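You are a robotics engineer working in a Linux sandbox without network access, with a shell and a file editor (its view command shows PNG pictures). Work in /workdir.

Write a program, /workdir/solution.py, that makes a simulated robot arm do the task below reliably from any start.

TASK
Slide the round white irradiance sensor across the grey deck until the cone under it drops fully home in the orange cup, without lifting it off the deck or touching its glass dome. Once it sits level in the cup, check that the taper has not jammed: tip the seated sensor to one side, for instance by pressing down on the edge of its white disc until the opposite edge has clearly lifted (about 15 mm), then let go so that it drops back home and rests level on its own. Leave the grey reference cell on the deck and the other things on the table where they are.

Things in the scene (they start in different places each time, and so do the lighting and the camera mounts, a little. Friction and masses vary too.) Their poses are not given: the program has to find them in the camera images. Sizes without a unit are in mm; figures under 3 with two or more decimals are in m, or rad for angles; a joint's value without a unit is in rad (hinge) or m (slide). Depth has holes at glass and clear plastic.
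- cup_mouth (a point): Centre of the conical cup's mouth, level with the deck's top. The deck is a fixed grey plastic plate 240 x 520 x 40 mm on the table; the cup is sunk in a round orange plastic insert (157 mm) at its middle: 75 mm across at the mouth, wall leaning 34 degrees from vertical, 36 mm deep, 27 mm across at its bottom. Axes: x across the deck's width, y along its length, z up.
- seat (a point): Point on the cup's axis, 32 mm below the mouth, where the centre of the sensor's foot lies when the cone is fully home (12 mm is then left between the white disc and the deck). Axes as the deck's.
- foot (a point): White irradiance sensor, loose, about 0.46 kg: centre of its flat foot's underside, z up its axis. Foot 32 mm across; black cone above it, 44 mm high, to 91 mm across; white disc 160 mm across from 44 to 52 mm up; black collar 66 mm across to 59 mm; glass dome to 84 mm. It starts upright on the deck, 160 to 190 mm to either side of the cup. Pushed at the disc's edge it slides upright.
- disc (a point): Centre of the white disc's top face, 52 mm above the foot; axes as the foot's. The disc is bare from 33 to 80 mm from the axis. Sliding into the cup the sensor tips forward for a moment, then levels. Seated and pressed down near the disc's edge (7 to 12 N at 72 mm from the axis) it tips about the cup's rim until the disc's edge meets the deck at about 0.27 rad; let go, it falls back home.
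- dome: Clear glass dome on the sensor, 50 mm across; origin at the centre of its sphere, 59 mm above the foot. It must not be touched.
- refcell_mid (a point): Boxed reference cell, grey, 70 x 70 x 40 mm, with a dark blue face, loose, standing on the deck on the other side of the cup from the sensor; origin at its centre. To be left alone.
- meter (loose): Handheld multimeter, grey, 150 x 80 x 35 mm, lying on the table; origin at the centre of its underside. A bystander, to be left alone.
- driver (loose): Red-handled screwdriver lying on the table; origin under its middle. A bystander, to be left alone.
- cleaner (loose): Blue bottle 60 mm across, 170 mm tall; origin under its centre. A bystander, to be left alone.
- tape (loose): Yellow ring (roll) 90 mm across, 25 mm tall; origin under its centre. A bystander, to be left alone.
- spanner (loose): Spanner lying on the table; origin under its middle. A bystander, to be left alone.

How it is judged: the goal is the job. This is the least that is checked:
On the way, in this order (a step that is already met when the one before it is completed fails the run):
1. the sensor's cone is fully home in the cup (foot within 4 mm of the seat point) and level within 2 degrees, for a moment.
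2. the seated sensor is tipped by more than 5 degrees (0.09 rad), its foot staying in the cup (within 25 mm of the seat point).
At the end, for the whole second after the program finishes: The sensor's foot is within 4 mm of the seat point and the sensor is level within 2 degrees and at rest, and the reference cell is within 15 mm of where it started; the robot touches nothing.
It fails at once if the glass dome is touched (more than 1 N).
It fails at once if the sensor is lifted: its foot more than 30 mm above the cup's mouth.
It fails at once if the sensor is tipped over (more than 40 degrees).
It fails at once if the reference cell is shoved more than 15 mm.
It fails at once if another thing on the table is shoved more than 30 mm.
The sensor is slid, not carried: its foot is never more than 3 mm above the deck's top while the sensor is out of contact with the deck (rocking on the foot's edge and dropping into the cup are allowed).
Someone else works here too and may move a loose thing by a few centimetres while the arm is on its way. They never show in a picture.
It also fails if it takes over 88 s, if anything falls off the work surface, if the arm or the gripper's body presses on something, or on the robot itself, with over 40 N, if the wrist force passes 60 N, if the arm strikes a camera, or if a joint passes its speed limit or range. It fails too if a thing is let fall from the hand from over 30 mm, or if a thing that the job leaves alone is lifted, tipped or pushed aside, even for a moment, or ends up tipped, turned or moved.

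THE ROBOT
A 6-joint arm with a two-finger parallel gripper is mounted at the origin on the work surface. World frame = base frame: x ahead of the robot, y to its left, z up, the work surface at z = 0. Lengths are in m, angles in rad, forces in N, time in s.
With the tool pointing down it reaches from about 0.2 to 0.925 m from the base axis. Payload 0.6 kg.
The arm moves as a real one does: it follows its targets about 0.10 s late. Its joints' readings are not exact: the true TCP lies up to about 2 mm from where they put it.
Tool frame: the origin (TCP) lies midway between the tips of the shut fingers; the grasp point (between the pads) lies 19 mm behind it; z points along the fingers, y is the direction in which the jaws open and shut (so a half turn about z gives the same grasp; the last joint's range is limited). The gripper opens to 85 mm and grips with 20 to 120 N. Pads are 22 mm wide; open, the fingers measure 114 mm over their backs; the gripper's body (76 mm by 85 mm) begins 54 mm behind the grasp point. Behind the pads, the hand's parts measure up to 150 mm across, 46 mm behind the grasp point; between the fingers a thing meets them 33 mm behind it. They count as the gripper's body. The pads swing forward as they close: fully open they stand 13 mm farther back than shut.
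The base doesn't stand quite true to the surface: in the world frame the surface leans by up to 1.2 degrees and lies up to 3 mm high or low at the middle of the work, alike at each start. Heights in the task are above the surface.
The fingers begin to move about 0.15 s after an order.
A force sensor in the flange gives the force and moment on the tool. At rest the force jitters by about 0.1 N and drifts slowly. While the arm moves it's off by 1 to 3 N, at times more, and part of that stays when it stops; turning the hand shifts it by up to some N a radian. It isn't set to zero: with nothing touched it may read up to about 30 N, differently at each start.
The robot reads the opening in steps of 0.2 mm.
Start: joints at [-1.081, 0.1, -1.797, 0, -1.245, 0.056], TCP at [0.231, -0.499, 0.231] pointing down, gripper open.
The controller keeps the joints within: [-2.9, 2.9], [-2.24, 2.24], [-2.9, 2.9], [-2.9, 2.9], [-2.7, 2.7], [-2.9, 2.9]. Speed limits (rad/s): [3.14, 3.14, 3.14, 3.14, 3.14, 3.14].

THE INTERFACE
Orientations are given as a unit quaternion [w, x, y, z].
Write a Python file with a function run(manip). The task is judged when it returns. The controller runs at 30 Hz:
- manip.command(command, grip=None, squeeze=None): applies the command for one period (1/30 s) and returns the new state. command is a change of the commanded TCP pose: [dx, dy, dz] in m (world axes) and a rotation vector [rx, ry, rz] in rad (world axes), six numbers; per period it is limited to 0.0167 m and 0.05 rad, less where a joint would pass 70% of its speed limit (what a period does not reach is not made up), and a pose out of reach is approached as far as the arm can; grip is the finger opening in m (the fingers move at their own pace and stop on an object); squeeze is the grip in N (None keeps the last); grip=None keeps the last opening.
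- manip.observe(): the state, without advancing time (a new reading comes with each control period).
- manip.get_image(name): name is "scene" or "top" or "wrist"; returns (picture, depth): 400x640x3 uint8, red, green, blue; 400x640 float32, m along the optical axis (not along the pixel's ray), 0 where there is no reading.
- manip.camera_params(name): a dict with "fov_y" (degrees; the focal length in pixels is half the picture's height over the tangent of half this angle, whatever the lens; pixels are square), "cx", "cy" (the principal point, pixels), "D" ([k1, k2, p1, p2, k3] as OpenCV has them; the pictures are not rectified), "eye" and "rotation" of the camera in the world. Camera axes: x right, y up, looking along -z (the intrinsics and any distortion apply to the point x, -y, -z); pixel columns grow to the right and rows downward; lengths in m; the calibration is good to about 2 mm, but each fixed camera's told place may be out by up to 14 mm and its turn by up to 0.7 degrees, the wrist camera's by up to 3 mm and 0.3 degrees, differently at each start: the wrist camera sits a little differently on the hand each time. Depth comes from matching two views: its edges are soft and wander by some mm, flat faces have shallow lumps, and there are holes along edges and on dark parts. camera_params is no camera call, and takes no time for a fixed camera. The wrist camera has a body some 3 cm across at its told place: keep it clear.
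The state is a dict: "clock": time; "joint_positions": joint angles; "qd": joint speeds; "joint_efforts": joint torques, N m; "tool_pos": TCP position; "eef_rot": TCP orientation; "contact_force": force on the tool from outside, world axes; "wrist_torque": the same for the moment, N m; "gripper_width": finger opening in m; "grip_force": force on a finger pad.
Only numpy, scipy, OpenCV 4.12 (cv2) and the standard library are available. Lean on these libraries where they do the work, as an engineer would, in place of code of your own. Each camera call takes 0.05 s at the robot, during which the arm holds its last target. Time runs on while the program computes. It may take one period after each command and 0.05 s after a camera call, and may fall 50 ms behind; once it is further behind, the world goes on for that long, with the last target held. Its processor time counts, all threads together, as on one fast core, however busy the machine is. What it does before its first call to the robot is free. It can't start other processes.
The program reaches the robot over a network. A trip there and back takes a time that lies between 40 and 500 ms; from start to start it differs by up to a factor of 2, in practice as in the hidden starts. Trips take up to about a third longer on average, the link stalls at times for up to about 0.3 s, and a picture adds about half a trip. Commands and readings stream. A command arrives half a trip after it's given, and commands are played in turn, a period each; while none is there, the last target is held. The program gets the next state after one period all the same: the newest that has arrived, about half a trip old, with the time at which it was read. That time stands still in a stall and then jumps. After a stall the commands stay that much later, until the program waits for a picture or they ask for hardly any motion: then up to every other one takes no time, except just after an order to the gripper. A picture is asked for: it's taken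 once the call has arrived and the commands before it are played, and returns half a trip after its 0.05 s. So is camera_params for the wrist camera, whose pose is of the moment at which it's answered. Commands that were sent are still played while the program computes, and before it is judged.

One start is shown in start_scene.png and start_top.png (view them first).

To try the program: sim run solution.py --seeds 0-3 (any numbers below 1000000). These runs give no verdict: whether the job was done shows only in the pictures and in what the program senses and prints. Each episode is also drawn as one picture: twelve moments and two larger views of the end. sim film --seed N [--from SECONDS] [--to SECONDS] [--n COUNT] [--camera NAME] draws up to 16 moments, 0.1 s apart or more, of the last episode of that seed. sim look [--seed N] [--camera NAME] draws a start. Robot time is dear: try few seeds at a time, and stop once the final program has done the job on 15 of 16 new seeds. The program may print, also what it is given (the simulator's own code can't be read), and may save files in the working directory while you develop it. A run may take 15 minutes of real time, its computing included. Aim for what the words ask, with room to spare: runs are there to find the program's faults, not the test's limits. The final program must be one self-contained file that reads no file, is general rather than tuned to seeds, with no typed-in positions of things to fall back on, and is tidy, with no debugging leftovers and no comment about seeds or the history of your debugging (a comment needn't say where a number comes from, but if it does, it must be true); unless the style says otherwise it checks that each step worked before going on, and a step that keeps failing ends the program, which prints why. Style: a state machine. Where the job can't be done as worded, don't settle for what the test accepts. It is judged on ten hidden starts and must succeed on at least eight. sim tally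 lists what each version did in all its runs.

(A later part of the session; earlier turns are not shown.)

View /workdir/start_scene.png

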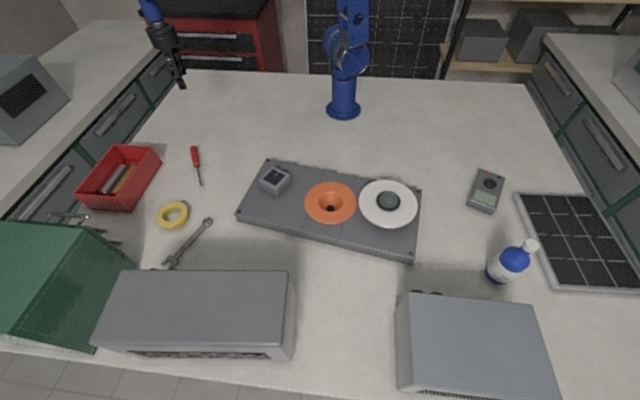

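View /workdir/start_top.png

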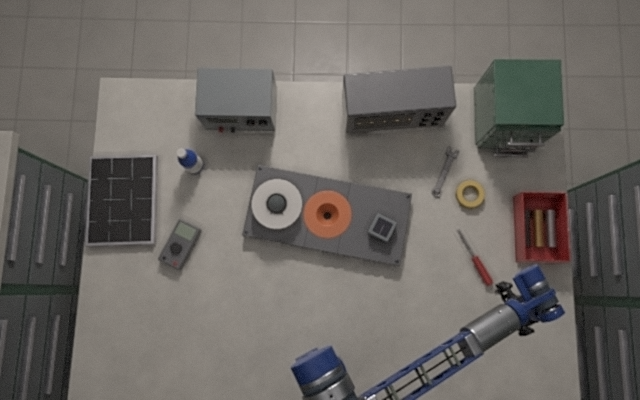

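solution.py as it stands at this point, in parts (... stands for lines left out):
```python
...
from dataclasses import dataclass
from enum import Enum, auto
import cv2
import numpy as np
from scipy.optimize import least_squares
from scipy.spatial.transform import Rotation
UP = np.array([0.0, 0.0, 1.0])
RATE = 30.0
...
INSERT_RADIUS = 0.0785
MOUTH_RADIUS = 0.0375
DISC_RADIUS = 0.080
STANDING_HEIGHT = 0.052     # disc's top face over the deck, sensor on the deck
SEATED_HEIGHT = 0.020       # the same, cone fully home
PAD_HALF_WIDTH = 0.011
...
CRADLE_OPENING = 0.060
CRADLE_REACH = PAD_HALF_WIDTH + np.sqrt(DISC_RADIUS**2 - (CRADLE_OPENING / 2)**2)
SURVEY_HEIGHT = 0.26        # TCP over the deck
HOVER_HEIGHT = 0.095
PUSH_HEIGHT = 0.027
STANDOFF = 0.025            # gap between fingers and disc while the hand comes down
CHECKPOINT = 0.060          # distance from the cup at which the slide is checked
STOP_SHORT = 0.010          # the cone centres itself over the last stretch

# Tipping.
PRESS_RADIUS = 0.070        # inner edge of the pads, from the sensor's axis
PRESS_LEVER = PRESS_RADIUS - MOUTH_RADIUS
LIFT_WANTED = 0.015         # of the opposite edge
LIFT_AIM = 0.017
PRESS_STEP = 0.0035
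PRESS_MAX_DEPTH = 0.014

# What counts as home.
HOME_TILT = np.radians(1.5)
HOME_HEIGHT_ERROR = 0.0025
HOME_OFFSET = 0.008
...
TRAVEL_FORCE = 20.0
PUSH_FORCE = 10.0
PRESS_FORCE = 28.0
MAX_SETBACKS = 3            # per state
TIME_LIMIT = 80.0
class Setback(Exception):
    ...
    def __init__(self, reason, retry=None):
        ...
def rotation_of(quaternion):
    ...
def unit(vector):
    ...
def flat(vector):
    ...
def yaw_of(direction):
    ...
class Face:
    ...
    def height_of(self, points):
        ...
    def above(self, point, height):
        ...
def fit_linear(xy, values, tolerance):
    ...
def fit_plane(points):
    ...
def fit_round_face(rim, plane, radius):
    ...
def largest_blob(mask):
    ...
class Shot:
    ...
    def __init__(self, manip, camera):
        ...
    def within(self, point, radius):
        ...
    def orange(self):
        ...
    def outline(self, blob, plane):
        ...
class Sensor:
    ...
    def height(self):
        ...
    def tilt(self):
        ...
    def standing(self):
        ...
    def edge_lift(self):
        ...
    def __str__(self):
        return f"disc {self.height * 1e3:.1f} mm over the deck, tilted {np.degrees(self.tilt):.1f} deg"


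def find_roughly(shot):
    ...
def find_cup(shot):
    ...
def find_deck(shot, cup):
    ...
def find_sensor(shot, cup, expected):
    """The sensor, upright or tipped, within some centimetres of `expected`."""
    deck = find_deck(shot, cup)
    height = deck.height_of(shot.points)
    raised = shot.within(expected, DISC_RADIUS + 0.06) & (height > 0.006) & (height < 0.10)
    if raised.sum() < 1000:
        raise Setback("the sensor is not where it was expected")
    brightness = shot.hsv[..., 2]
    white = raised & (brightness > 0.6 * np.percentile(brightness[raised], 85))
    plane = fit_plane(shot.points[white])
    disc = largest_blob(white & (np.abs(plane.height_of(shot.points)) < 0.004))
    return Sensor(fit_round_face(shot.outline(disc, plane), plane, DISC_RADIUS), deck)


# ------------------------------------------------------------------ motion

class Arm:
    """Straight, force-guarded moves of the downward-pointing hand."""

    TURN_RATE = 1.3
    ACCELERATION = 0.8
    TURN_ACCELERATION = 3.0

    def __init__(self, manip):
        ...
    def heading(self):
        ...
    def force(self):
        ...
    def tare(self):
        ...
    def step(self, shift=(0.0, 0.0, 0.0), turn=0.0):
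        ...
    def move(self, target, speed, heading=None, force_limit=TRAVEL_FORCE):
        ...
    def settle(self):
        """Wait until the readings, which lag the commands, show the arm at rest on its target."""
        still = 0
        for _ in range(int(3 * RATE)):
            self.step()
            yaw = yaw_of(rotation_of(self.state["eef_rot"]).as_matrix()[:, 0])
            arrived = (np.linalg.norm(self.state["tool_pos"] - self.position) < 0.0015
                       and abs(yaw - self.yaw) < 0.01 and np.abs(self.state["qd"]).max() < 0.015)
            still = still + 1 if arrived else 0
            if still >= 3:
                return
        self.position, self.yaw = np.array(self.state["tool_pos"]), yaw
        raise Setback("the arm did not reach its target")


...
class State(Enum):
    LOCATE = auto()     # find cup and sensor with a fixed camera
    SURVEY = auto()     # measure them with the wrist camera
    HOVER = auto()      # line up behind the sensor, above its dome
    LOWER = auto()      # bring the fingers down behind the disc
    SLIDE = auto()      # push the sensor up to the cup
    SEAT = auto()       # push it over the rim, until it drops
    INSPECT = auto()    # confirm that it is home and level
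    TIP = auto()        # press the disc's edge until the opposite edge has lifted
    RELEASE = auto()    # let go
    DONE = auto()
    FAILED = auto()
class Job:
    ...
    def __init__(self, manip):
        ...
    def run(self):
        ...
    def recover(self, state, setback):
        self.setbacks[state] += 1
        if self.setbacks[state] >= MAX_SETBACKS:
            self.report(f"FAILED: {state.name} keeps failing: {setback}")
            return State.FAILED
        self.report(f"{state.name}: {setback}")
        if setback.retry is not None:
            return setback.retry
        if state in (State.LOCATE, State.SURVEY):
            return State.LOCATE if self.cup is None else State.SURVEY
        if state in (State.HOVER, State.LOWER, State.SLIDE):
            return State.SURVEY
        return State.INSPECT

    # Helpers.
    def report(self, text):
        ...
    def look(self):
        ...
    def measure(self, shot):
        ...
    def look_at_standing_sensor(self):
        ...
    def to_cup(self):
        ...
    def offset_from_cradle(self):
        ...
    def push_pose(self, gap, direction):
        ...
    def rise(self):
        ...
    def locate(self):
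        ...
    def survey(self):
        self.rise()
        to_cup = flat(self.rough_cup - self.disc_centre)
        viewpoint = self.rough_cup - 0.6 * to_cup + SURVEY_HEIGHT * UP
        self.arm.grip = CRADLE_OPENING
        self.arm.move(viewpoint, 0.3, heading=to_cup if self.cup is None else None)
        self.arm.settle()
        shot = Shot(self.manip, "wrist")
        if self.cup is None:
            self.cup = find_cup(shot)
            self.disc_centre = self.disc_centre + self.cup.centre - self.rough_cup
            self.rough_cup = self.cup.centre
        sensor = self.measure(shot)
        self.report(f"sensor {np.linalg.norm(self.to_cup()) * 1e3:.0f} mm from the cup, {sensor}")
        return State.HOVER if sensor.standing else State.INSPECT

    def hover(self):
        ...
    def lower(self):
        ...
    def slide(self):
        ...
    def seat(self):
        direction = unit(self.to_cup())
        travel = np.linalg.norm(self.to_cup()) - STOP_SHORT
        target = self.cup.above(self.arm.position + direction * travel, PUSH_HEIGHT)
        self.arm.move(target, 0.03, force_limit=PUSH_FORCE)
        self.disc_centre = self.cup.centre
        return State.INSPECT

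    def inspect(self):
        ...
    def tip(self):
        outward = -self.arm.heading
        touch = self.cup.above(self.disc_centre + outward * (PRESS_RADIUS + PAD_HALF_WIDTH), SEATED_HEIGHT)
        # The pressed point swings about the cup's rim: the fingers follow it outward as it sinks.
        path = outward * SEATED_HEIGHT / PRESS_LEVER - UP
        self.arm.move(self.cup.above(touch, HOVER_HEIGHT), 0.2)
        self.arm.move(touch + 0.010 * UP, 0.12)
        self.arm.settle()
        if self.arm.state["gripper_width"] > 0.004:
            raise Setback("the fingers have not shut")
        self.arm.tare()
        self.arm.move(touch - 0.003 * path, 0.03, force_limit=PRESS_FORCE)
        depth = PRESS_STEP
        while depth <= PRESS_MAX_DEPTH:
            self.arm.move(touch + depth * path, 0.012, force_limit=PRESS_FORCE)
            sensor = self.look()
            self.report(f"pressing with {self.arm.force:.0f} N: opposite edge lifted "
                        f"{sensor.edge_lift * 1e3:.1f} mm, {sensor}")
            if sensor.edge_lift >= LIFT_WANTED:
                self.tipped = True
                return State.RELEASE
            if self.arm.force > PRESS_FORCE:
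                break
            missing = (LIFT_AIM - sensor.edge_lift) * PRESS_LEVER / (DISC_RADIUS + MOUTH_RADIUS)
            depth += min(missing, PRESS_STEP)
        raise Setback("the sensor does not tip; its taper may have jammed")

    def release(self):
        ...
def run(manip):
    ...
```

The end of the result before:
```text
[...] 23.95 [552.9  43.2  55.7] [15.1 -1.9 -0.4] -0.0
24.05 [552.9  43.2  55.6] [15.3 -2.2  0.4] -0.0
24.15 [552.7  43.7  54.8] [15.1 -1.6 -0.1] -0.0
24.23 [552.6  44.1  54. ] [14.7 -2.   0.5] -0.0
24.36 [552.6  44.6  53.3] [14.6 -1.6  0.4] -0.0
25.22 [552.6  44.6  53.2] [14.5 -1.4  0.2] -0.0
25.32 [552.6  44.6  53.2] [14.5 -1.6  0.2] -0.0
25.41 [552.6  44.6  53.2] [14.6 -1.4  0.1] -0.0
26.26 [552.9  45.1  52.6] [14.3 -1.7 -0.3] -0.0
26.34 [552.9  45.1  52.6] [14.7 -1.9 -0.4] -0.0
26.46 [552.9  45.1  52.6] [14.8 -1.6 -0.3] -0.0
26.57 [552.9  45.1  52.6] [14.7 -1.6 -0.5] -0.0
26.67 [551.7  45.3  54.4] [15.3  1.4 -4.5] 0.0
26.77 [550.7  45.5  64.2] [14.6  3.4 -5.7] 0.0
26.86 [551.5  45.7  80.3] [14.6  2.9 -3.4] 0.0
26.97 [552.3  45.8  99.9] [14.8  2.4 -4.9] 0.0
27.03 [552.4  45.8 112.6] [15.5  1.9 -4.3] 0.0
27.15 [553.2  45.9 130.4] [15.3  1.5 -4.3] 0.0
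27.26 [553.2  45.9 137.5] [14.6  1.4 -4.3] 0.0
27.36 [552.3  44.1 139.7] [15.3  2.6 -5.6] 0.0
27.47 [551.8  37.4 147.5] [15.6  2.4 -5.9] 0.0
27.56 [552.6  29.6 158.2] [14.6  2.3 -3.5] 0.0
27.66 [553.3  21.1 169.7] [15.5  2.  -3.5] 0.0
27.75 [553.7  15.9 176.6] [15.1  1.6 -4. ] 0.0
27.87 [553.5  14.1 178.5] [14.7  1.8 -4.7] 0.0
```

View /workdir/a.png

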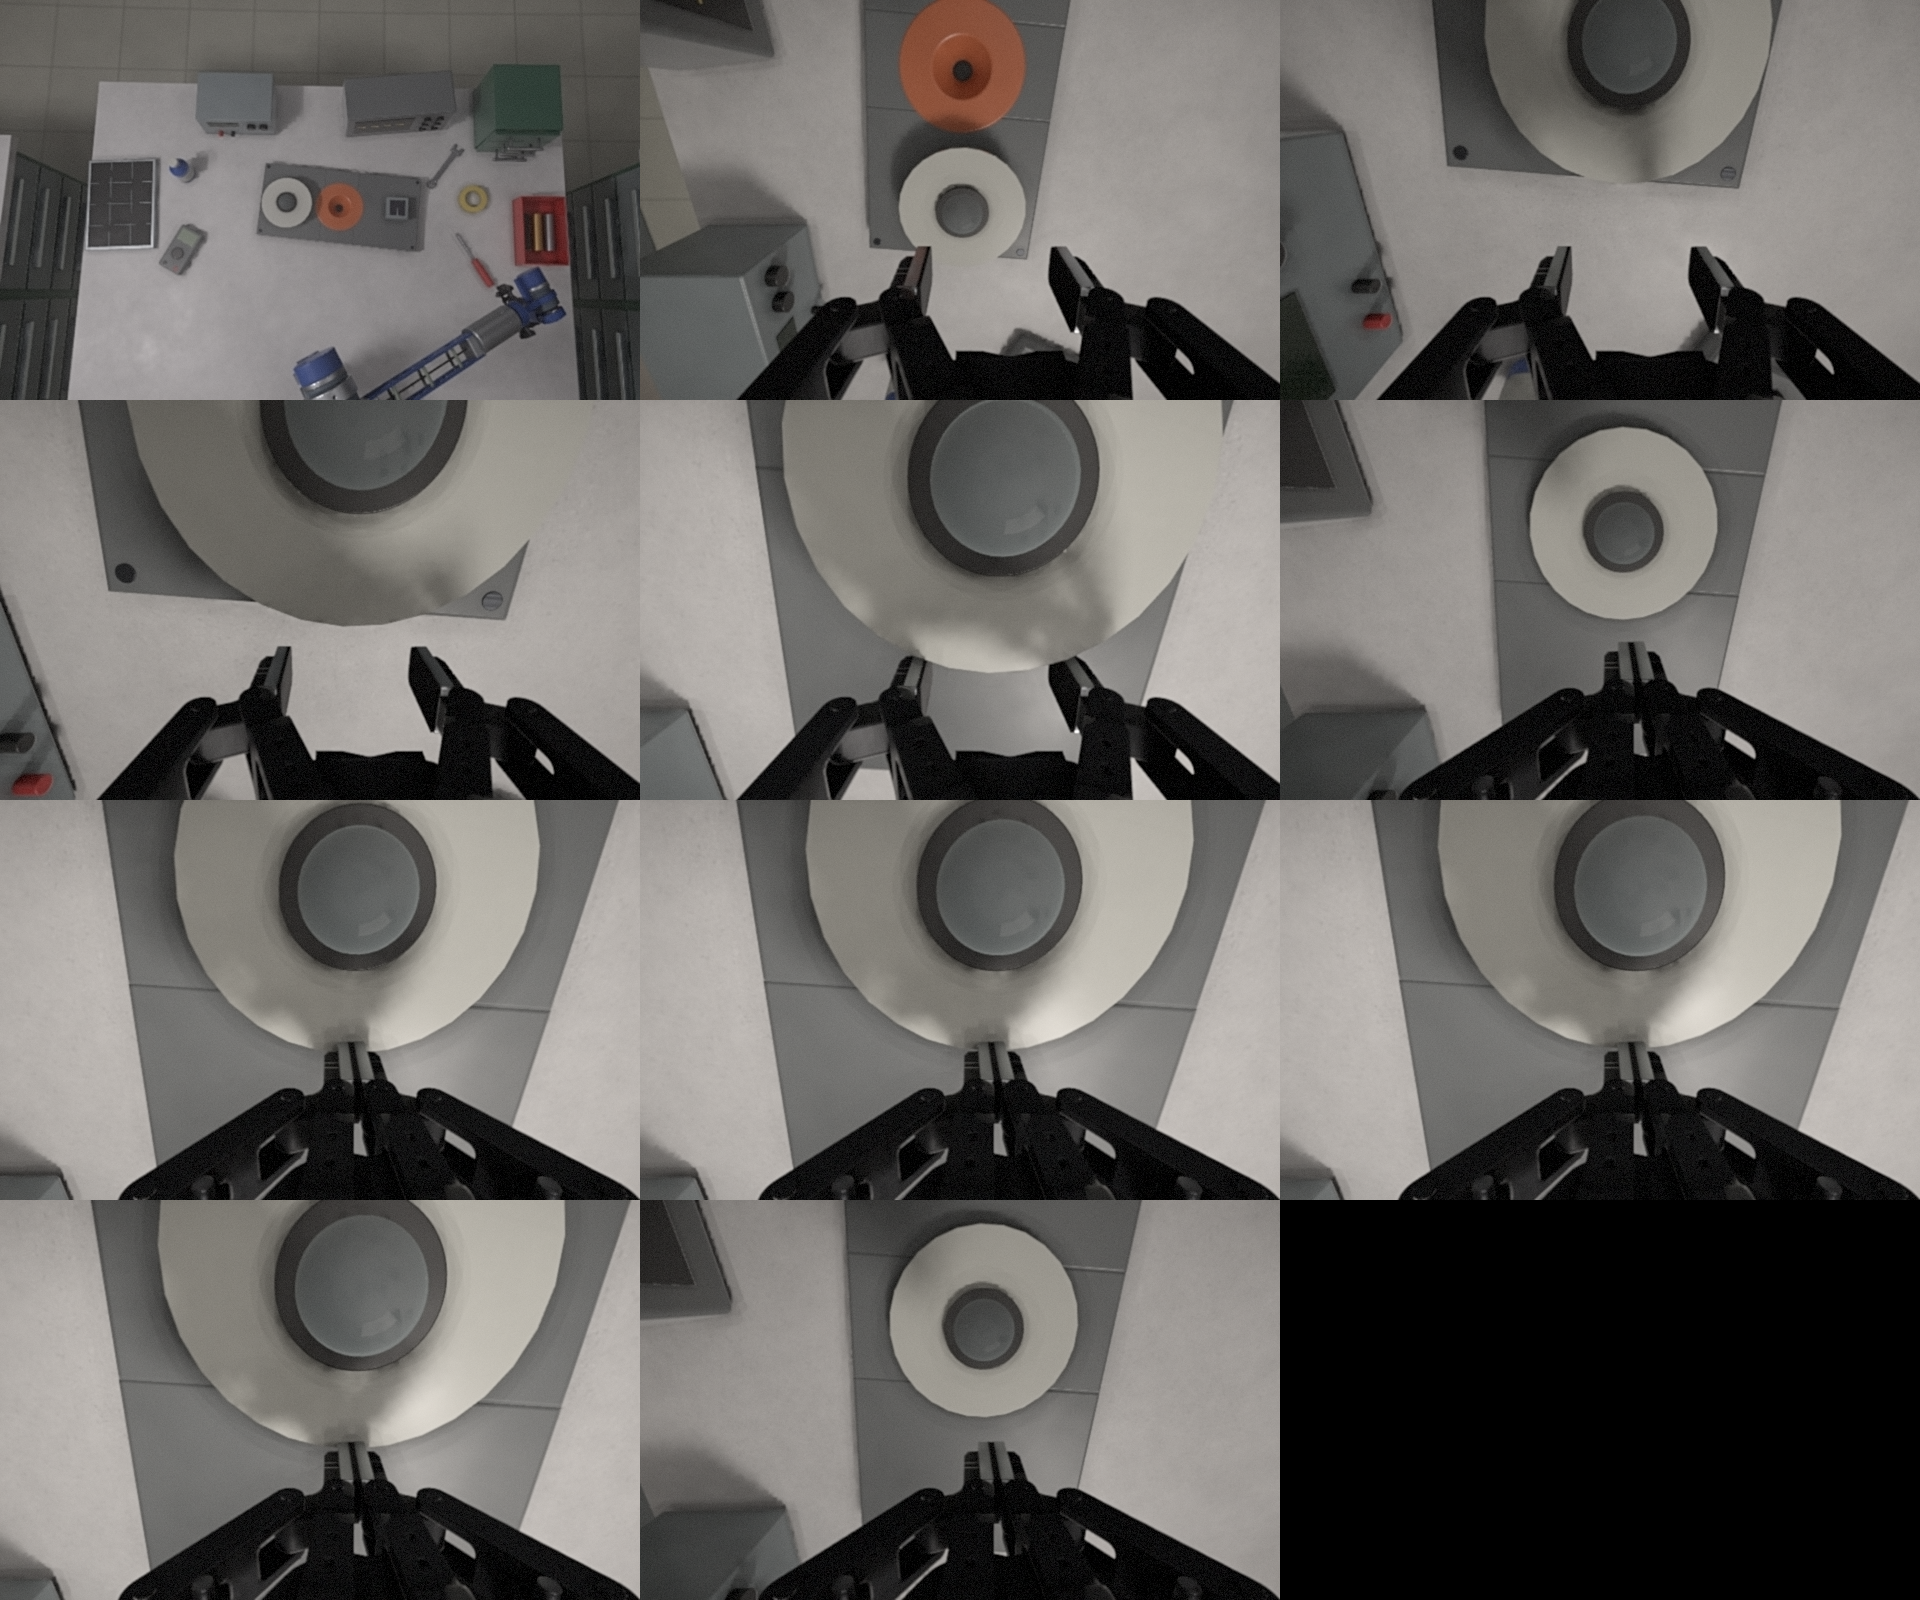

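```bash
cd /workdir; python3 - <<'E'
s=open('solution.py').read()
def rep(a,b):
    global s
    assert s.count(a)==1,a
    s=s.replace(a,b)
rep("""PRESS_RADIUS = 0.070        # inner edge of the pads, from the sensor's axis
PRESS_LEVER = PRESS_RADIUS - MOUTH_RADIUS
""","""PRESS_RADIUS = 0.066        # inner edge of the pads, from the sensor's axis
PRESS_DRIFT = 0.5           # outward travel of the pressed point per unit of its descent
SINK_PER_LIFT = (DISC_RADIUS - MOUTH_RADIUS) / (DISC_RADIUS + MOUTH_RADIUS)
""")
rep("LIFT_AIM = 0.017","LIFT_AIM = 0.018")
rep("PRESS_STEP = 0.0035","PRESS_STEP = 0.004")
rep("outward * SEATED_HEIGHT / PRESS_LEVER - UP","outward * PRESS_DRIFT - UP")
rep("""            missing = (LIFT_AIM - sensor.edge_lift) * PRESS_LEVER / (DISC_RADIUS + MOUTH_RADIUS)
            depth += min(missing, PRESS_STEP)
""","""            depth += min((LIFT_AIM - sensor.edge_lift) * SINK_PER_LIFT, PRESS_STEP)
""")
rep("brightness > 0.6 *","brightness > 0.4 *")
rep("""        return State.INSPECT

    # Helpers""","""        return State.RELEASE if state is State.TIP else State.INSPECT

    # Helpers""")
rep("""        viewpoint = self.rough_cup - 0.6 * to_cup + SURVEY_HEIGHT * UP
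""","""        back = 0.6 - 0.25 * self.setbacks[State.SURVEY]     # a new angle on each try, against glare
        viewpoint = self.rough_cup - back * to_cup + SURVEY_HEIGHT * UP
""")
open('solution.py','w').write(s)
h=open('harness.txt').read()
h=h.replace("s=_m(self,shot);print(","e=self.disc_centre;s=_m(self,shot);print(").replace("(s.disc.centre*1e3).round(1),s,","'shift',((s.disc.centre-e)*1e3).round(1)[:2],s,")
open('harness.txt','w').write(h)
E
cat solution.py harness.txt > dev.py; sim run dev.py --seeds 4-9 | grep -v '^    \[.*\(press\|slid\|seated\|sensor [0-9]\)' | sed 's/ mm over the deck, tilted//'
```

```text
seed 4: ran (29.13 s, 0.44 s of it while the program computed)
  peaks (forces smoothed over 0.04 s; joint_speed as a share of its limit): {'wrist_N': 5.98, 'joint_speed': 0.24}
  printed:
          meas t=3.4 shift [5.7 0.7] disc 51.5 0.1 deg tocup [ 33.1 166.8] cradle [-154.5  -10.4] F [8.5 2.4 0.3] j6 -1.47
          meas t=6.2 shift [-1.5  3.2] disc 51.6 0.1 deg tocup [ 34.6 163.6] cradle [27.8  2.1] F [7.9 2.4 0.3] j6 -1.83
          meas t=8.4 shift [ 0.3 -0. ] disc 51.5 0.0 deg tocup [ 34.3 163.6] cradle [27.9  1.8] F [ 0.1  0.5 -0.2] j6 -1.83
          meas t=13.4 shift [ 21.  105.9] disc 51.6 0.1 deg tocup [13.3 57.7] cradle [0.8 1.2] F [-0.7 -2.6  2.5] j6 -1.58
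          meas t=18.2 shift [0.8 1. ] disc 19.5 0.2 deg tocup [-0.8 -1. ] cradle [-29.   -0.5] F [ 0.2 -1.5 -0.2] j6 -1.41
          meas t=22.4 shift [-0.   0.8] disc 22.5 5.7 deg tocup [-0.7 -1.8] cradle [-5.4  0.2] F [1.2 4.4 4.1] j6 -1.45
          meas t=24.1 shift [ 0.1 -0.9] disc 24.3 9.5 deg tocup [-0.8 -0.9] cradle [-4.9 -0.1] F [0.4 3.1 4. ] j6 -1.45
          meas t=26.7 shift [ 0.1 -0. ] disc 19.4 0.2 deg tocup [-0.9 -0.9] cradle [-30.2  -0.1] F [-0.2  0.6 -0.5] j6 -1.41
    [ 26.7 s] DONE: it dropped back home on its own, disc 19.4 0.2 deg
seed 5: ran (48.18 s, 0.06 s of it while the program computed)
  peaks (forces smoothed over 0.04 s; joint_speed as a share of its limit): {'wrist_N': 8.53, 'joint_speed': 0.27}
  printed:
          meas t=3.5 shift [-8.9 -2.4] disc 51.9 0.0 deg tocup [  -2.1 -171.3] cradle [-150.    -7.8] F [ 2.3 -0.5 -0.7] j6 1.94
          meas t=6.0 shift [ 1.4 -0.6] disc 51.9 0.1 deg tocup [  -3.4 -170.7] cradle [25.6  1.4] F [1.8 0.1 0.2] j6 2.15
          meas t=7.8 shift [-0.   0.8] disc 51.7 0.2 deg tocup [  -3.4 -171.5] cradle [24.8  1.4] F [-0.1 -1.  -0.2] j6 2.15
          meas t=12.5 shift [  -2.5 -113.1] disc 52.1 0.4 deg tocup [ -1.  -58.4] cradle [ 1.6 -0.2] F [ 0.3  2.6 -0.2] j6 1.96
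          meas t=16.8 shift [-0.7  1.4] disc 19.7 0.1 deg tocup [ 0.7 -1.4] cradle [-31.6  -0.7] F [-0.6  0.4  0.2] j6 1.81
    [ 23.3 s] TIP: the arm did not reach its target
    [ 27.4 s] INSPECT: the arm did not reach its target
          meas t=28.1 shift [ 0.3 -0.7] disc 19.7 0.2 deg tocup [ 0.5 -0.7] cradle [-29.5   0.3] F [ 0.1  0.7 -0.6] j6 1.81
    [ 34.5 s] TIP: the arm did not reach its target
    [ 38.6 s] INSPECT: the arm did not reach its target
          meas t=39.3 shift [0.1 0.1] disc 19.7 0.2 deg tocup [ 0.4 -0.8] cradle [-30.2   0.1] F [ 0.2 -1.1  0. ] j6 1.81
    [ 45.7 s] FAILED: TIP keeps failing: the arm did not reach its target
seed 6: ran (30.82 s, 0.61 s of it while the program computed)
  peaks (forces smoothed over 0.04 s; joint_speed as a share of its limit): {'wrist_N': 5.6, 'joint_speed': 0.29}
  printed:
          meas t=3.8 shift [-2.  -0.8] disc 51.9 0.0 deg tocup [ -37.9 -173.7] cradle [-163.3   -0.3] F [ 1.3 -2.5 -0.2] j6 1.99
          meas t=6.6 shift [ 1.  -2.5] disc 51.8 0.0 deg tocup [ -38.9 -171.2] cradle [27.2  1.5] F [ 1.  -2.3 -0.3] j6 2.25
          meas t=8.7 shift [0.  1.2] disc 51.9 0.1 deg tocup [ -38.9 -172.4] cradle [26.   1.3] F [1.  0.9 1.2] j6 2.25
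          meas t=14.0 shift [ -25.8 -113.5] disc 52.0 0.1 deg tocup [-13.1 -58.9] cradle [-0.3 -0.2] F [ 0.1  0.8 -1.6] j6 2.06
          meas t=18.8 shift [-1.2  0.4] disc 20.1 0.1 deg tocup [ 1.2 -0.4] cradle [-30.2  -1.3] F [ 0.3 -0.7 -1.3] j6 1.91
          meas t=23.0 shift [-0.1  0.2] disc 21.2 2.6 deg tocup [ 1.3 -0.6] cradle [-6.4 -0.1] F [-1.  -3.9  4.1] j6 1.95
          meas t=24.8 shift [0.6 1.3] disc 23.8 8.0 deg tocup [ 0.7 -1.9] cradle [-5.8  0.2] F [-1.  -2.8  4. ] j6 1.96
          meas t=26.0 shift [0.  0.5] disc 24.3 8.9 deg tocup [ 0.7 -2.4] cradle [-5.8  0.1] F [-0.6 -3.5  4.4] j6 1.96
          meas t=28.5 shift [-0.5 -2. ] disc 20.2 0.0 deg tocup [ 1.2 -0.4] cradle [-28.1  -0. ] F [ 0.8  0.4 -1.5] j6 1.92
    [ 28.5 s] DONE: it dropped back home on its own, disc 20.2 0.0 deg
seed 7: ran (31.47 s, 0.12 s of it while the program computed)
  peaks (forces smoothed over 0.04 s; joint_speed as a share of its limit): {'wrist_N': 4.91, 'joint_speed': 0.24}
  printed:
          meas t=3.5 shift [0.5 4.8] disc 51.8 0.1 deg tocup [ 20.1 170.6] cradle [-154.3    8.1] F [-5.2 -1.3 -0.2] j6 -1.51
          meas t=6.3 shift [-1.5  3.9] disc 51.8 0.1 deg tocup [ 21.6 166.7] cradle [28.7  2. ] F [-5.4 -0.7  0.6] j6 -1.84
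          meas t=8.6 shift [0.  0.1] disc 51.7 0.0 deg tocup [ 21.6 166.6] cradle [28.8  1.9] F [ 0.3 -0.8  0.4] j6 -1.84
          meas t=13.9 shift [ 11.8 107.5] disc 51.8 0.1 deg tocup [ 9.7 59.1] cradle [0.2 2.1] F [-0.7 -1.6  0.8] j6 -1.58
          meas t=18.8 shift [0.4 1.6] disc 19.5 0.2 deg tocup [-0.4 -1.6] cradle [-28.5  -0.2] F [-0.1  0.3 -1.2] j6 -1.40
          meas t=23.1 shift [-0.2  2.2] disc 20.8 2.5 deg tocup [-0.2 -3.8] cradle [-4.   0.5] F [-0.5  2.8  3.5] j6 -1.45
          meas t=25.0 shift [-0.  -1.6] disc 23.6 7.8 deg tocup [-0.2 -2.2] cradle [-3.6  0.3] F [0.3 1.9 3.6] j6 -1.45
          meas t=26.3 shift [-0.1 -0.3] disc 23.9 8.6 deg tocup [-0.  -1.9] cradle [-3.2  0.4] F [-0.3  2.1  3.6] j6 -1.45
          meas t=29.0 shift [ 0.6 -0.3] disc 19.5 0.1 deg tocup [-0.6 -1.6] cradle [-30.4  -0.6] F [-0.6 -0.7 -0.5] j6 -1.40
    [ 29.0 s] DONE: it dropped back home on its own, disc 19.5 0.1 deg
seed 8: ran (30.81 s, 0.46 s of it while the program computed)
  peaks (forces smoothed over 0.04 s; joint_speed as a share of its limit): {'wrist_N': 4.48, 'joint_speed': 0.26}
  printed:
          meas t=4.0 shift [-3.5  1.5] disc 51.9 0.2 deg tocup [  17.2 -169.8] cradle [-163.3   -3.6] F [-1.5  2.3  0.2] j6 1.83
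          meas t=6.8 shift [ 2.2 -1. ] disc 51.9 0.1 deg tocup [  15.  -168.8] cradle [26.2  2.1] F [-1.4  1.3 -0.3] j6 2.12
          meas t=9.1 shift [0.1 0.8] disc 51.8 0.0 deg tocup [  14.9 -169.6] cradle [25.4  2.3] F [0.9 0.  0.3] j6 2.12
          meas t=14.4 shift [  11.1 -108.8] disc 52.0 0.2 deg tocup [  3.7 -60.9] cradle [-1.   1.6] F [-0.9  1.9 -0. ] j6 1.92
          meas t=19.3 shift [-0.4  0.3] disc 19.6 0.2 deg tocup [ 0.4 -0.3] cradle [-30.5  -0.4] F [-1.   1.3 -0.3] j6 1.76
          meas t=23.7 shift [0.5 0.8] disc 22.0 4.6 deg tocup [-0.2 -1.2] cradle [-7.   0.6] F [ 0.6 -2.1  2.8] j6 1.80
          meas t=25.6 shift [0.2 1.5] disc 24.2 9.3 deg tocup [-0.4 -2.7] cradle [-6.7  1. ] F [ 0.9 -2.   3. ] j6 1.81
          meas t=28.3 shift [-1.  -2.4] disc 19.6 0.2 deg tocup [ 0.7 -0.3] cradle [-27.9  -1.2] F [ 0.9  1.5 -0.5] j6 1.76
    [ 28.3 s] DONE: it dropped back home on its own, disc 19.6 0.2 deg
seed 9: ran (27.19 s, 0.48 s of it while the program computed)
  peaks (forces smoothed over 0.04 s; joint_speed as a share of its limit): {'wrist_N': 5.56, 'joint_speed': 0.24}
  printed:
          meas t=3.4 shift [-2.3  0.2] disc 51.9 0.1 deg tocup [  25.9 -180.8] cradle [-155.1  -19.7] F [-1.1 -1.4 -1.3] j6 1.65
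          meas t=5.9 shift [1.9 0.9] disc 52.0 0.1 deg tocup [  24.  -181.6] cradle [24.4  2. ] F [-1.1 -1.4 -0.9] j6 1.96
          meas t=7.8 shift [0.  1.2] disc 52.0 0.1 deg tocup [  23.9 -182.9] cradle [23.2  2.2] F [0.4 0.9 0.8] j6 1.96
          meas t=12.9 shift [  15.5 -122.9] disc 52.2 0.6 deg tocup [  8.4 -59.9] cradle [-0.5 -0.5] F [-0.7  0.6 -0.7] j6 1.71
          meas t=17.3 shift [-0.8  1.4] disc 20.1 0.1 deg tocup [ 0.8 -1.4] cradle [-31.6  -0.6] F [-0.1 -0.5 -1.1] j6 1.55
          meas t=21.3 shift [0.1 2. ] disc 22.7 5.7 deg tocup [ 0.7 -3.4] cradle [-8.2  0.4] F [ 0.3 -3.7  3.4] j6 1.59
          meas t=22.7 shift [0.2 1.1] disc 24.4 9.3 deg tocup [ 0.5 -4.5] cradle [-7.9  0.7] F [ 1.  -4.2  4. ] j6 1.60
          meas t=25.1 shift [-0.4 -3.3] disc 20.0 0.1 deg tocup [ 0.9 -1.2] cradle [-26.9  -0.8] F [-0.1 -0.1 -1.1] j6 1.56
    [ 25.1 s] DONE: it dropped back home on its own, disc 20.0 0.1 deg
seed 4 drawn, picture: /workdir/pics/film_13_4.png
seed 5 drawn, picture: /workdir/pics/film_13_5.png
seed 6 drawn, picture: /workdir/pics/film_13_6.png
seed 7 drawn, picture: /workdir/pics/film_13_7.png
seed 8 drawn, picture: /workdir/pics/film_13_8.png
seed 9 drawn, picture: /workdir/pics/film_13_9.png
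6 run
```

```bash
cd /workdir; python3 - <<'E'
import pickle,glob,numpy as np
from solution import *
for f in sorted(glob.glob('data/q_*.pkl'))[-6:]:
    pics,log=pickle.load(open(f,'rb'))
    if log[-1]['clock']>40: break
for s in log[::4]:
    if 16<s['clock']<29: print('%.2f'%s['clock'],(s['tool_pos']*1e3).round(1),rotation_of(s['eef_rot']).as_euler('ZYX').round(4),s['qd'].round(3),s['contact_force'].round(1),s['gripper_width'])
E
```

```text
16.12 [552.  138.7 132.6] [-1.5901e+00  5.0000e-04 -3.1397e+00] [-0.032 -0.03  -0.003 -0.    -0.059 -0.051] [  3.9 -12.1  -2.6] 0.059985
16.25 [550.9 130.5 138.2] [-1.5886e+00 -6.0000e-04  3.1400e+00] [-0.166 -0.129 -0.002  0.001 -0.145 -0.156] [  3.7 -12.9  -3.2] 0.04687
16.38 [550.4 116.1 149.5] [-1.5899e+00 -6.0000e-04  3.1399e+00] [-0.205 -0.162  0.02  -0.001 -0.166 -0.183] [  3.7 -12.1  -3. ] 0.02795
16.50 [550.6 101.4 161.9] [-1.5912e+00 -1.0000e-04  3.1415e+00] [-0.194 -0.139  0.03  -0.001 -0.162 -0.172] [  4.6 -12.7  -2.3] 0.009245
16.65 [550.9  90.  171.6] [-1.5928e+00  3.0000e-04 -3.1400e+00] [-0.059 -0.038  0.012  0.001 -0.046 -0.054] [  3.4 -12.2  -1.5] 0.0
16.77 [550.8  88.7 172.4] [-1.5920e+00  2.0000e-04 -3.1405e+00] [-0.001  0.    -0.     0.001 -0.003 -0.006] [  3.6 -12.7  -2.3] 0.0
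17.54 [550.5  89.3 172. ] [-1.5907e+00 -1.0000e-04 -3.1414e+00] [-0.001 -0.001 -0.003  0.    -0.002 -0.002] [  3.7 -12.3  -2.7] 0.0
17.68 [550.5  89.3 172. ] [-1.5907e+00 -1.0000e-04 -3.1414e+00] [-0.     0.     0.002 -0.    -0.002 -0.001] [  3.5 -12.5  -2.8] 0.0
17.81 [550.7  90.4 170.6] [-1.5908e+00  1.0000e-04 -3.1409e+00] [ 0.044  0.044 -0.027 -0.001  0.095  0.047] [  3.  -12.7  -2.5] 0.0
17.95 [550.9  97.2 158.7] [-1.5913e+00  3.0000e-04 -3.1400e+00] [ 0.125  0.153 -0.086  0.001  0.235  0.12 ] [  4.3 -13.3  -1.7] 0.0
18.07 [549.9 106.4 141.9] [-1.5904e+00 -2.0000e-04  3.1406e+00] [ 0.117  0.152 -0.075  0.004  0.199  0.101] [  4.3 -13.2  -3.1] 0.0
18.22 [549.2 112.4 131.1] [-1.5895e+00 -7.0000e-04  3.1386e+00] [ 0.03   0.04  -0.015  0.     0.063  0.027] [  2.8 -13.2  -2.3] 0.0
18.34 [550.5 113.3 126.6] [-1.5900e+00  4.0000e-04 -3.1406e+00] [ 0.001  0.078 -0.051  0.001  0.164  0.002] [  3.7 -12.1  -1.1] 0.0
18.48 [550.4 113.2 111.8] [-1.5901e+00  5.0000e-04 -3.1404e+00] [-0.     0.142 -0.09   0.002  0.21   0.003] [  5.  -14.1  -1.9] 0.0
18.62 [549.9 113.1  96.6] [-1.5902  0.      3.1412] [ 0.     0.144 -0.071 -0.001  0.221 -0.   ] [  3.4 -12.1  -1.7] 0.0
18.73 [550.  113.   83.4] [-1.5904e+00  1.0000e-04  3.1413e+00] [-0.003  0.152 -0.067  0.     0.219 -0.   ] [  4.1 -12.9  -2.2] 0.0
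18.88 [549.6 112.7  68.6] [-1.5908e+00 -3.0000e-04  3.1399e+00] [-0.004  0.085 -0.035  0.001  0.1    0.   ] [  4.1 -12.2  -2.6] 0.0
19.02 [549.6 112.6  66. ] [-1.5909e+00 -3.0000e-04  3.1399e+00] [ 0.001  0.     0.002  0.002  0.01  -0.002] [  4.  -12.2  -1.8] 0.0
19.15 [549.7 112.6  66. ] [-1.5910e+00 -2.0000e-04  3.1403e+00] [-0.    -0.002 -0.001  0.001  0.002  0.001] [  3.4 -12.4  -2. ] 0.0
19.28 [549.8 112.6  66.2] [-1.5910e+00 -1.0000e-04  3.1407e+00] [-0.002 -0.005 -0.001 -0.    -0.     0.001] [  3.7 -12.   -1.9] 0.0
19.42 [549.9 112.7  66.3] [-1.591   0.      3.1411] [-0.001  0.001  0.001  0.001  0.01   0.001] [  3.9 -12.5  -1.5] 0.0
19.54 [550.9 112.6  66. ] [-1.5915e+00  8.0000e-04 -3.1395e+00] [-0.007  0.021 -0.    -0.     0.047 -0.012] [  4.5 -12.9  -1.9] 0.0
19.68 [550.9 111.8  62.4] [-1.5913e+00  7.0000e-04 -3.1396e+00] [-0.01   0.037 -0.021  0.002  0.04  -0.008] [  4.3 -12.   -2.3] 0.0
19.81 [550.2 111.2  59.9] [-1.5913e+00  2.0000e-04 -3.1414e+00] [ 0.001  0.011 -0.004 -0.     0.01  -0.002] [  4.3 -12.5  -2. ] 0.0
19.94 [550.4 111.3  59.1] [-1.5913e+00  3.0000e-04 -3.1412e+00] [-0.001  0.012  0.     0.001  0.014  0.001] [  4.1 -13.1  -1.5] 0.0
20.07 [550.6 111.5  58.6] [-1.5913e+00 -3.0000e-04 -3.1410e+00] [ 0.006  0.01   0.001 -0.007  0.01   0.008] [  1.3 -13.6   5.1] 0.0
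20.20 [550.8 111.9  57.6] [-1.5913e+00 -6.0000e-04 -3.1405e+00] [ 0.006  0.016  0.001 -0.004  0.021  0.008] [  1.9 -13.8   5.8] 0.0
20.33 [551.1 112.3  56.3] [-1.5915e+00 -7.0000e-04 -3.1400e+00] [ 0.007  0.019 -0.001 -0.001  0.021  0.007] [  2.2 -14.8   4.5] 0.0
20.48 [551.4 112.8  54.8] [-1.5916e+00 -1.0000e-03 -3.1397e+00] [ 0.005  0.015 -0.002 -0.001  0.021  0.006] [  3.7 -14.7   3.7] -0.0
20.62 [551.4 113.   53.9] [-1.5917e+00 -1.1000e-03 -3.1398e+00] [ 0.     0.004 -0.001  0.001  0.003  0.002] [  3.8 -15.8   3.4] -0.0
20.75 [551.4 113.   53.9] [-1.5918e+00 -1.1000e-03 -3.1397e+00] [-0.001  0.001  0.001  0.001  0.001  0.   ] [  3.7 -16.    3.4] -0.0
20.88 [551.4 113.   53.9] [-1.5917e+00 -1.1000e-03 -3.1398e+00] [-0.001 -0.001 -0.001 -0.     0.003  0.001] [  3.6 -16.3   3.3] -0.0
21.01 [551.4 113.   53.9] [-1.5917e+00 -1.1000e-03 -3.1398e+00] [ 0.    -0.001  0.003  0.    -0.003 -0.   ] [  3.6 -15.9   3.1] -0.0
21.14 [551.4 113.   53.9] [-1.5918e+00 -1.1000e-03 -3.1398e+00] [-0.     0.001 -0.001 -0.002 -0.     0.001] [  3.5 -15.7   3.7] -0.0
21.28 [551.4 113.   53.9] [-1.5918e+00 -1.1000e-03 -3.1397e+00] [ 0.001 -0.     0.002  0.     0.002 -0.   ] [  3.7 -15.8   3.8] -0.0
21.42 [551.4 113.   53.9] [-1.5918e+00 -1.1000e-03 -3.1398e+00] [ 0.     0.002  0.    -0.    -0.     0.001] [  3.4 -15.8   3.3] -0.0
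21.54 [551.4 113.   53.9] [-1.5918e+00 -1.1000e-03 -3.1397e+00] [ 0.    -0.001 -0.002 -0.001  0.001  0.001] [  3.9 -15.7   3.6] -0.0
21.68 [551.4 113.   53.9] [-1.5917e+00 -1.1000e-03 -3.1397e+00] [ 0.     0.003 -0.     0.    -0.001 -0.002] [  3.7 -15.7   3.7] -0.0
21.82 [551.4 113.   53.9] [-1.5918e+00 -1.1000e-03 -3.1398e+00] [-0.    -0.001  0.001 -0.001  0.    -0.   ] [  3.3 -16.    3.6] -0.0
21.95 [551.4 113.   53.9] [-1.5918e+00 -1.1000e-03 -3.1398e+00] [-0.001 -0.001 -0.     0.     0.    -0.001] [  3.7 -15.9   3.5] -0.0
22.07 [551.4 113.   53.9] [-1.5918e+00 -1.1000e-03 -3.1398e+00] [-0.001  0.001 -0.    -0.     0.     0.   ] [  3.4 -15.7   3.6] -0.0
22.22 [551.4 113.   53.9] [-1.5917e+00 -1.1000e-03 -3.1398e+00] [-0.002  0.     0.001 -0.002 -0.001 -0.001] [  3.6 -15.8   3.4] -0.0
22.34 [551.4 113.   53.9] [-1.5917e+00 -1.1000e-03 -3.1398e+00] [ 0.003 -0.    -0.001 -0.     0.    -0.   ] [  3.2 -16.    3.2] -0.0
22.48 [551.4 113.   53.9] [-1.5918e+00 -1.1000e-03 -3.1398e+00] [ 0.    -0.     0.     0.002 -0.001  0.   ] [  3.8 -15.5   3.6] -0.0
22.62 [551.4 113.   53.9] [-1.5918e+00 -1.1000e-03 -3.1398e+00] [ 0.    -0.001 -0.     0.001 -0.    -0.   ] [  3.5 -15.7   3.5] -0.0
22.73 [551.4 113.   53.9] [-1.5918e+00 -1.1000e-03 -3.1398e+00] [-0.     0.     0.001 -0.001 -0.001 -0.   ] [  3.8 -16.    3.9] -0.0
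22.88 [551.4 113.   53.9] [-1.5918e+00 -1.1000e-03 -3.1397e+00] [-0.    -0.     0.     0.     0.001 -0.   ] [  3.6 -15.6   3.6] -0.0
23.01 [551.4 113.   53.9] [-1.5918e+00 -1.1000e-03 -3.1397e+00] [-0.    -0.002  0.001 -0.001  0.001  0.002] [  3.8 -15.5   3.4] -0.0
23.14 [551.4 113.   53.9] [-1.5918e+00 -1.1000e-03 -3.1398e+00] [ 0.    -0.    -0.    -0.001 -0.001 -0.   ] [  3.7 -15.7   3.2] -0.0
23.27 [551.4 113.   53.9] [-1.5918e+00 -1.1000e-03 -3.1398e+00] [ 0.002  0.     0.     0.001  0.003 -0.001] [  3.8 -16.    3.2] -0.0
23.41 [551.4 113.   53.9] [-1.5918e+00 -1.1000e-03 -3.1398e+00] [ 0.001 -0.003  0.     0.001 -0.    -0.   ] [  3.7 -15.7   3.2] -0.0
23.55 [551.4 113.   53.9] [-1.5917e+00 -1.1000e-03 -3.1398e+00] [-0.     0.001 -0.001  0.001  0.002 -0.   ] [  3.3 -15.7   3.7] -0.0
23.68 [550.6 113.   55.1] [-1.5916e+00 -1.4000e-03 -3.1415e+00] [ 0.008 -0.066  0.004  0.005 -0.124  0.002] [  3.8 -13.9  -2.5] -0.0
23.82 [548.5 113.6  68.2] [-1.5914e+00 -1.7000e-03  3.1366e+00] [ 0.011 -0.222  0.089  0.007 -0.305  0.002] [  3.7 -12.4  -4.5] 0.0
23.95 [549.5 114.3  94. ] [-1.5907e+00 -8.0000e-04  3.1395e+00] [ 0.003 -0.257  0.131 -0.002 -0.367 -0.002] [  2.8 -12.8  -2.5] 0.0
24.08 [550.3 114.7 118. ] [-1.5904e+00  1.0000e-04 -3.1408e+00] [ 0.001 -0.168  0.102 -0.001 -0.249  0.001] [  3.4 -13.2  -2.2] 0.0
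24.22 [550.7 114.8 129.7] [-1.5904e+00  4.0000e-04 -3.1397e+00] [-0.001 -0.043  0.026 -0.    -0.079  0.   ] [  3.7 -12.4  -1.9] 0.0
24.35 [549.2 112.7 134. ] [-1.5894e+00 -6.0000e-04  3.1396e+00] [-0.064 -0.085  0.022  0.004 -0.146 -0.066] [  3.5 -12.2  -3.1] 0.0
24.48 [548.6 105.  147.5] [-1.5895e+00 -7.0000e-04  3.1388e+00] [-0.119 -0.171  0.074  0.001 -0.221 -0.107] [  3.6 -12.7  -3. ] 0.0
24.61 [549.1  96.9 163.2] [-1.5909e+00  2.0000e-04 -3.1410e+00] [-0.097 -0.132  0.063 -0.001 -0.166 -0.081] [  4.6 -12.4  -2.4] 0.0
24.75 [549.2  92.5 171.2] [-1.5918e+00  6.0000e-04 -3.1392e+00] [-0.015 -0.013  0.004 -0.001 -0.022 -0.016] [  4.1 -12.8  -2.5] 0.0
24.88 [549.   92.2 171.3] [-1.5914e+00  4.0000e-04 -3.1402e+00] [ 0.001  0.001  0.002 -0.001 -0.002 -0.002] [  4.9 -12.4  -2.9] 0.0
25.01 [548.9  92.1 171.2] [-1.5914e+00  3.0000e-04 -3.1405e+00] [-0.     0.002 -0.001 -0.001  0.     0.   ] [  4.3 -12.5  -2.9] 0.0
25.15 [548.9  92.1 171. ] [-1.5914e+00  2.0000e-04 -3.1409e+00] [-0.001  0.002 -0.002 -0.    -0.001 -0.001] [  4.5 -12.8  -3.3] 0.0
25.26 [548.9  92.1 170.9] [-1.5913e+00  2.0000e-04 -3.1411e+00] [ 0.001  0.001 -0.     0.    -0.001  0.001] [  4.7 -12.5  -3.1] 0.0
25.42 [548.7  92.1 170.7] [-1.5913e+00  1.0000e-04 -3.1414e+00] [-0.001 -0.    -0.002 -0.001  0.    -0.001] [  4.  -12.7  -2.5] 0.0
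25.53 [548.7  92.2 170.7] [-1.5912e+00  1.0000e-04 -3.1415e+00] [ 0.002  0.001  0.001 -0.002 -0.002  0.001] [  4.2 -12.6  -2.9] 0.0
25.68 [548.6  92.3 170.6] [-1.5910e+00  1.0000e-04 -3.1416e+00] [ 0.002  0.     0.001  0.003 -0.    -0.002] [  4.7 -12.5  -2.5] 0.0
25.79 [548.6  92.3 170.6] [-1.5909e+00  1.0000e-04  3.1416e+00] [-0.    -0.002  0.     0.    -0.     0.   ] [  4.3 -12.8  -2.3] 0.0
25.95 [548.6  92.4 170.6] [-1.5908e+00  1.0000e-04  3.1416e+00] [-0.     0.    -0.     0.001  0.    -0.001] [  4.  -12.8  -2.8] 0.0
26.08 [548.6  92.4 170.6] [-1.5908e+00  1.0000e-04  3.1416e+00] [ 0.     0.     0.     0.001 -0.     0.001] [  4.  -12.5  -2.8] 0.0
26.22 [548.6  92.4 170.6] [-1.5908e+00  1.0000e-04  3.1416e+00] [-0.    -0.001  0.003 -0.001 -0.002 -0.   ] [  4.5 -12.3  -2.2] 0.0
26.34 [548.6  92.4 170.6] [-1.5908  0.      3.1416] [ 0.     0.001 -0.     0.001  0.001 -0.   ] [  4.  -12.7  -2.4] 0.0
26.48 [548.6  92.4 170.6] [-1.5908e+00  1.0000e-04  3.1416e+00] [-0.002  0.     0.001 -0.     0.001 -0.002] [  4.3 -12.5  -2.6] 0.0
26.62 [548.6  92.4 170.6] [-1.5908e+00  1.0000e-04  3.1416e+00] [-0.     0.002  0.    -0.    -0.002 -0.001] [  4.3 -12.8  -2.4] 0.0
26.75 [548.6  92.4 170.6] [-1.5908e+00  1.0000e-04  3.1416e+00] [ 0.001 -0.001  0.003 -0.001 -0.002 -0.001] [  4.1 -12.6  -2.4] 0.0
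26.88 [548.6  92.4 170.6] [-1.5908e+00  1.0000e-04  3.1416e+00] [ 0.    -0.001  0.     0.    -0.001  0.   ] [  3.9 -12.7  -2.5] 0.0
27.01 [548.6  92.4 170.6] [-1.5908e+00  1.0000e-04  3.1416e+00] [-0.002  0.    -0.001  0.002  0.001  0.001] [  4.4 -12.4  -2.6] 0.0
27.15 [548.6  92.4 170.6] [-1.5908  0.      3.1416] [ 0.002  0.    -0.    -0.001  0.001 -0.001] [  4.4 -12.2  -2.5] 0.0
27.27 [548.6  92.4 170.6] [-1.5908e+00  1.0000e-04  3.1416e+00] [-0.001  0.001  0.     0.     0.    -0.002] [  4.1 -12.3  -2.6] 0.0
27.39 [548.6  92.4 170.6] [-1.5908e+00  1.0000e-04  3.1416e+00] [ 0.001 -0.001 -0.002  0.     0.004  0.001] [  4.  -12.4  -2.6] 0.0
27.54 [548.6  92.4 170.6] [-1.5908e+00  1.0000e-04  3.1416e+00] [-0.001 -0.001  0.001 -0.001 -0.003  0.001] [  4.2 -12.4  -2.6] 0.0
27.68 [548.6  92.4 170.6] [-1.5908e+00  1.0000e-04  3.1416e+00] [ 0.     0.    -0.    -0.     0.002  0.001] [  4.2 -12.4  -2.6] 0.0
27.79 [548.5  92.4 170.6] [-1.5904 -0.      3.1413] [ 0.001  0.001  0.003  0.    -0.009 -0.011] [  3.9 -12.2  -2.7] 0.0
27.95 [548.8  91.5 171.1] [-1.5897e+00 -2.0000e-04  3.1404e+00] [-0.013  0.002  0.018 -0.002 -0.01  -0.01 ] [  4.1 -12.6  -2.5] 0.0
28.08 [549.4  91.1 171.6] [-1.5901 -0.      3.1411] [-0.005  0.     0.003  0.001 -0.     0.   ] [  3.8 -12.4  -2.6] 0.0
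28.85 [549.7  90.7 171.9] [-1.5909  0.      3.1415] [ 0.001 -0.001 -0.     0.001  0.002 -0.002] [  4.2 -12.2  -2.6] 0.0
28.98 [549.7  90.7 171.9] [-1.5909e+00  1.0000e-04  3.1416e+00] [-0.001  0.    -0.    -0.001 -0.001  0.001] [  3.9 -12.4  -2.6] 0.0
```

```bash
cd /workdir; python3 - <<'E'
s=open('solution.py').read()
def rep(a,b):
    global s
    assert s.count(a)==1,a
    s=s.replace(a,b)
rep("""    TURN_ACCELERATION = 3.0
""","""    TURN_ACCELERATION = 3.0
    ARRIVAL = 0.005         # allows for joint friction, and for the arm's give under load
""")
rep("self.position) < 0.0015","self.position) < self.ARRIVAL")
rep("abs(yaw - self.yaw) < 0.01 and","abs(yaw - self.yaw) < 0.02 and")
rep("if still >= 3:","if still >= 8:")
rep("for _ in range(int(3 * RATE)):","for _ in range(int(4 * RATE)):")
rep("""        touch = self.cup.above(self.disc_centre + outward * (PRESS_RADIUS + PAD_HALF_WIDTH), SEATED_HEIGHT)
""","""        disc = Face(self.disc_centre, self.cup.normal)
        touch = disc.above(disc.centre + outward * (PRESS_RADIUS + PAD_HALF_WIDTH), 0.0)
""")
rep("touch + 0.010 * UP","touch + 0.012 * UP")
rep("touch - 0.003 * path","touch - 0.004 * path")
rep("        depth = PRESS_STEP\n","        depth = PRESS_FIRST_DEPTH\n")
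rep("PRESS_STEP = 0.004\nPRESS_MAX_DEPTH = 0.014","PRESS_FIRST_DEPTH = 0.003\nPRESS_STEP = 0.004\nPRESS_MAX_DEPTH = 0.016")
open('solution.py','w').write(s)
E
cat solution.py harness.txt > dev.py
cat > inj.txt <<'E'
_s=Job.survey
def _sv(self):
    r=_s(self); h=self.arm.heading
    self.disc_centre=self.disc_centre+0.025*h+0.025*np.cross(UP,h); return r
Job.survey=_sv
E
cat dev.py inj.txt > dev2.py
(sim run dev.py --seeds 5; sim run dev2.py --seeds 11 )| grep -v '^    \[.*\(slid\|seated\|sensor [0-9]\)' | sed 's/ mm over the deck, tilted//'
```

```text
seed 5: ran (27.74 s, 0.16 s of it while the program computed)
  peaks (forces smoothed over 0.04 s; joint_speed as a share of its limit): {'wrist_N': 7.01, 'joint_speed': 0.27}
  printed:
          meas t=3.7 shift [-9.  -2.3] disc 51.9 0.1 deg tocup [  -2.  -171.4] cradle [-150.2   -7.9] F [ 1.8 -0.7 -0.5] j6 1.94
          meas t=6.3 shift [ 1.5 -0.8] disc 51.9 0.1 deg tocup [  -3.5 -170.6] cradle [25.8  1.5] F [ 1.9 -0.5 -0.3] j6 2.15
          meas t=8.3 shift [-0.1  0.8] disc 51.8 0.1 deg tocup [  -3.4 -171.3] cradle [25.1  1.4] F [-0.3  0.4  0.8] j6 2.15
          meas t=13.2 shift [  -2.4 -112.9] disc 52.1 0.4 deg tocup [ -1.  -58.4] cradle [ 1.6 -0.2] F [ 0.5  1.2 -0.7] j6 1.96
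          meas t=17.7 shift [-0.7  1.1] disc 19.8 0.1 deg tocup [ 0.7 -1.1] cradle [-31.2  -0.7] F [-0.1 -0.3 -1.5] j6 1.81
          meas t=21.8 shift [0.2 2. ] disc 23.1 6.9 deg tocup [ 0.5 -3. ] cradle [-8.6  0.1] F [ 0.2 -3.4  5.4] j6 1.85
    [ 21.8 s] pressing with 6 N: opposite edge lifted 12.8 mm, disc 23.1 6.9 deg
          meas t=23.2 shift [-0.2  1.3] disc 24.6 10.2 deg tocup [ 0.8 -4.3] cradle [-8.9 -0.1] F [ 1.2 -3.1  5. ] j6 1.85
    [ 23.2 s] pressing with 6 N: opposite edge lifted 18.8 mm, disc 24.6 10.2 deg
          meas t=25.6 shift [ 0. -3.] disc 19.7 0.2 deg tocup [ 0.7 -1.3] cradle [-27.2   0.1] F [ 0.8  0.8 -0.4] j6 1.81
    [ 25.6 s] DONE: it dropped back home on its own, disc 19.7 0.2 deg
seed 5 drawn, picture: /workdir/pics/film_14_5.png
1 run
seed 11: ran (32.3 s)
  peaks (forces smoothed over 0.04 s; joint_speed as a share of its limit): {'wrist_N': 4.35, 'joint_speed': 0.3}
  printed:
          meas t=3.6 shift [-0.9  0.6] disc 51.6 0.2 deg tocup [ -40.9 -177.9] cradle [-164.9   16. ] F [-1.3  0.6  0.1] j6 2.06
          meas t=6.3 shift [-16.4  28.8] disc 51.3 0.1 deg tocup [ -43.1 -176.6] cradle [  4.5 -26. ] F [-2.3  0.5  0.6] j6 2.39
    [  6.3 s] HOVER: the sensor has moved; lining up again
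          meas t=8.2 shift [-0.2  0. ] disc 51.4 0.1 deg tocup [ -42.8 -176.6] cradle [25.1 -0.2] F [-1.2  0.2  0.5] j6 2.32
          meas t=10.3 shift [0.7 1.1] disc 51.4 0.0 deg tocup [ -43.6 -177.7] cradle [23.8  0.2] F [0.1 0.6 1.1] j6 2.32
          meas t=15.5 shift [ -28.8 -117.7] disc 51.5 0.2 deg tocup [-14.8 -60. ] cradle [-1.7  0.1] F [-0.1  0.8 -1.5] j6 2.12
          meas t=20.2 shift [-0.2  0.2] disc 19.5 0.2 deg tocup [ 0.2 -0.2] cradle [-30.3  -0.2] F [ 0.  -0.5 -1.6] j6 1.98
          meas t=24.4 shift [ 0.5 -0.2] disc 20.9 2.8 deg tocup [-0.4  0. ] cradle [-6.6  0.6] F [-1.5 -2.4  3.6] j6 2.02
    [ 24.4 s] pressing with 5 N: opposite edge lifted 4.8 mm, disc 20.9 2.8 deg
          meas t=26.1 shift [0.4 1.5] disc 23.5 8.0 deg tocup [-0.8 -1.5] cradle [-6.2  0.6] F [-0.7 -2.9  3.7] j6 2.02
    [ 26.1 s] pressing with 5 N: opposite edge lifted 14.6 mm, disc 23.5 8.0 deg
          meas t=27.6 shift [0.1 0.4] disc 24.2 9.2 deg tocup [-0.9 -1.9] cradle [-5.9  0.6] F [-0.3 -3.3  2.7] j6 2.02
    [ 27.6 s] pressing with 4 N: opposite edge lifted 17.0 mm, disc 24.2 9.2 deg
          meas t=30.2 shift [-1.  -1.6] disc 19.5 0.1 deg tocup [ 0.2 -0.3] cradle [-28.4  -0.6] F [-1.3  0.2 -0.5] j6 1.98
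    [ 30.2 s] DONE: it dropped back home on its own, disc 19.5 0.1 deg
seed 11 drawn, picture: /workdir/pics/film_15_11.png
1 run
```

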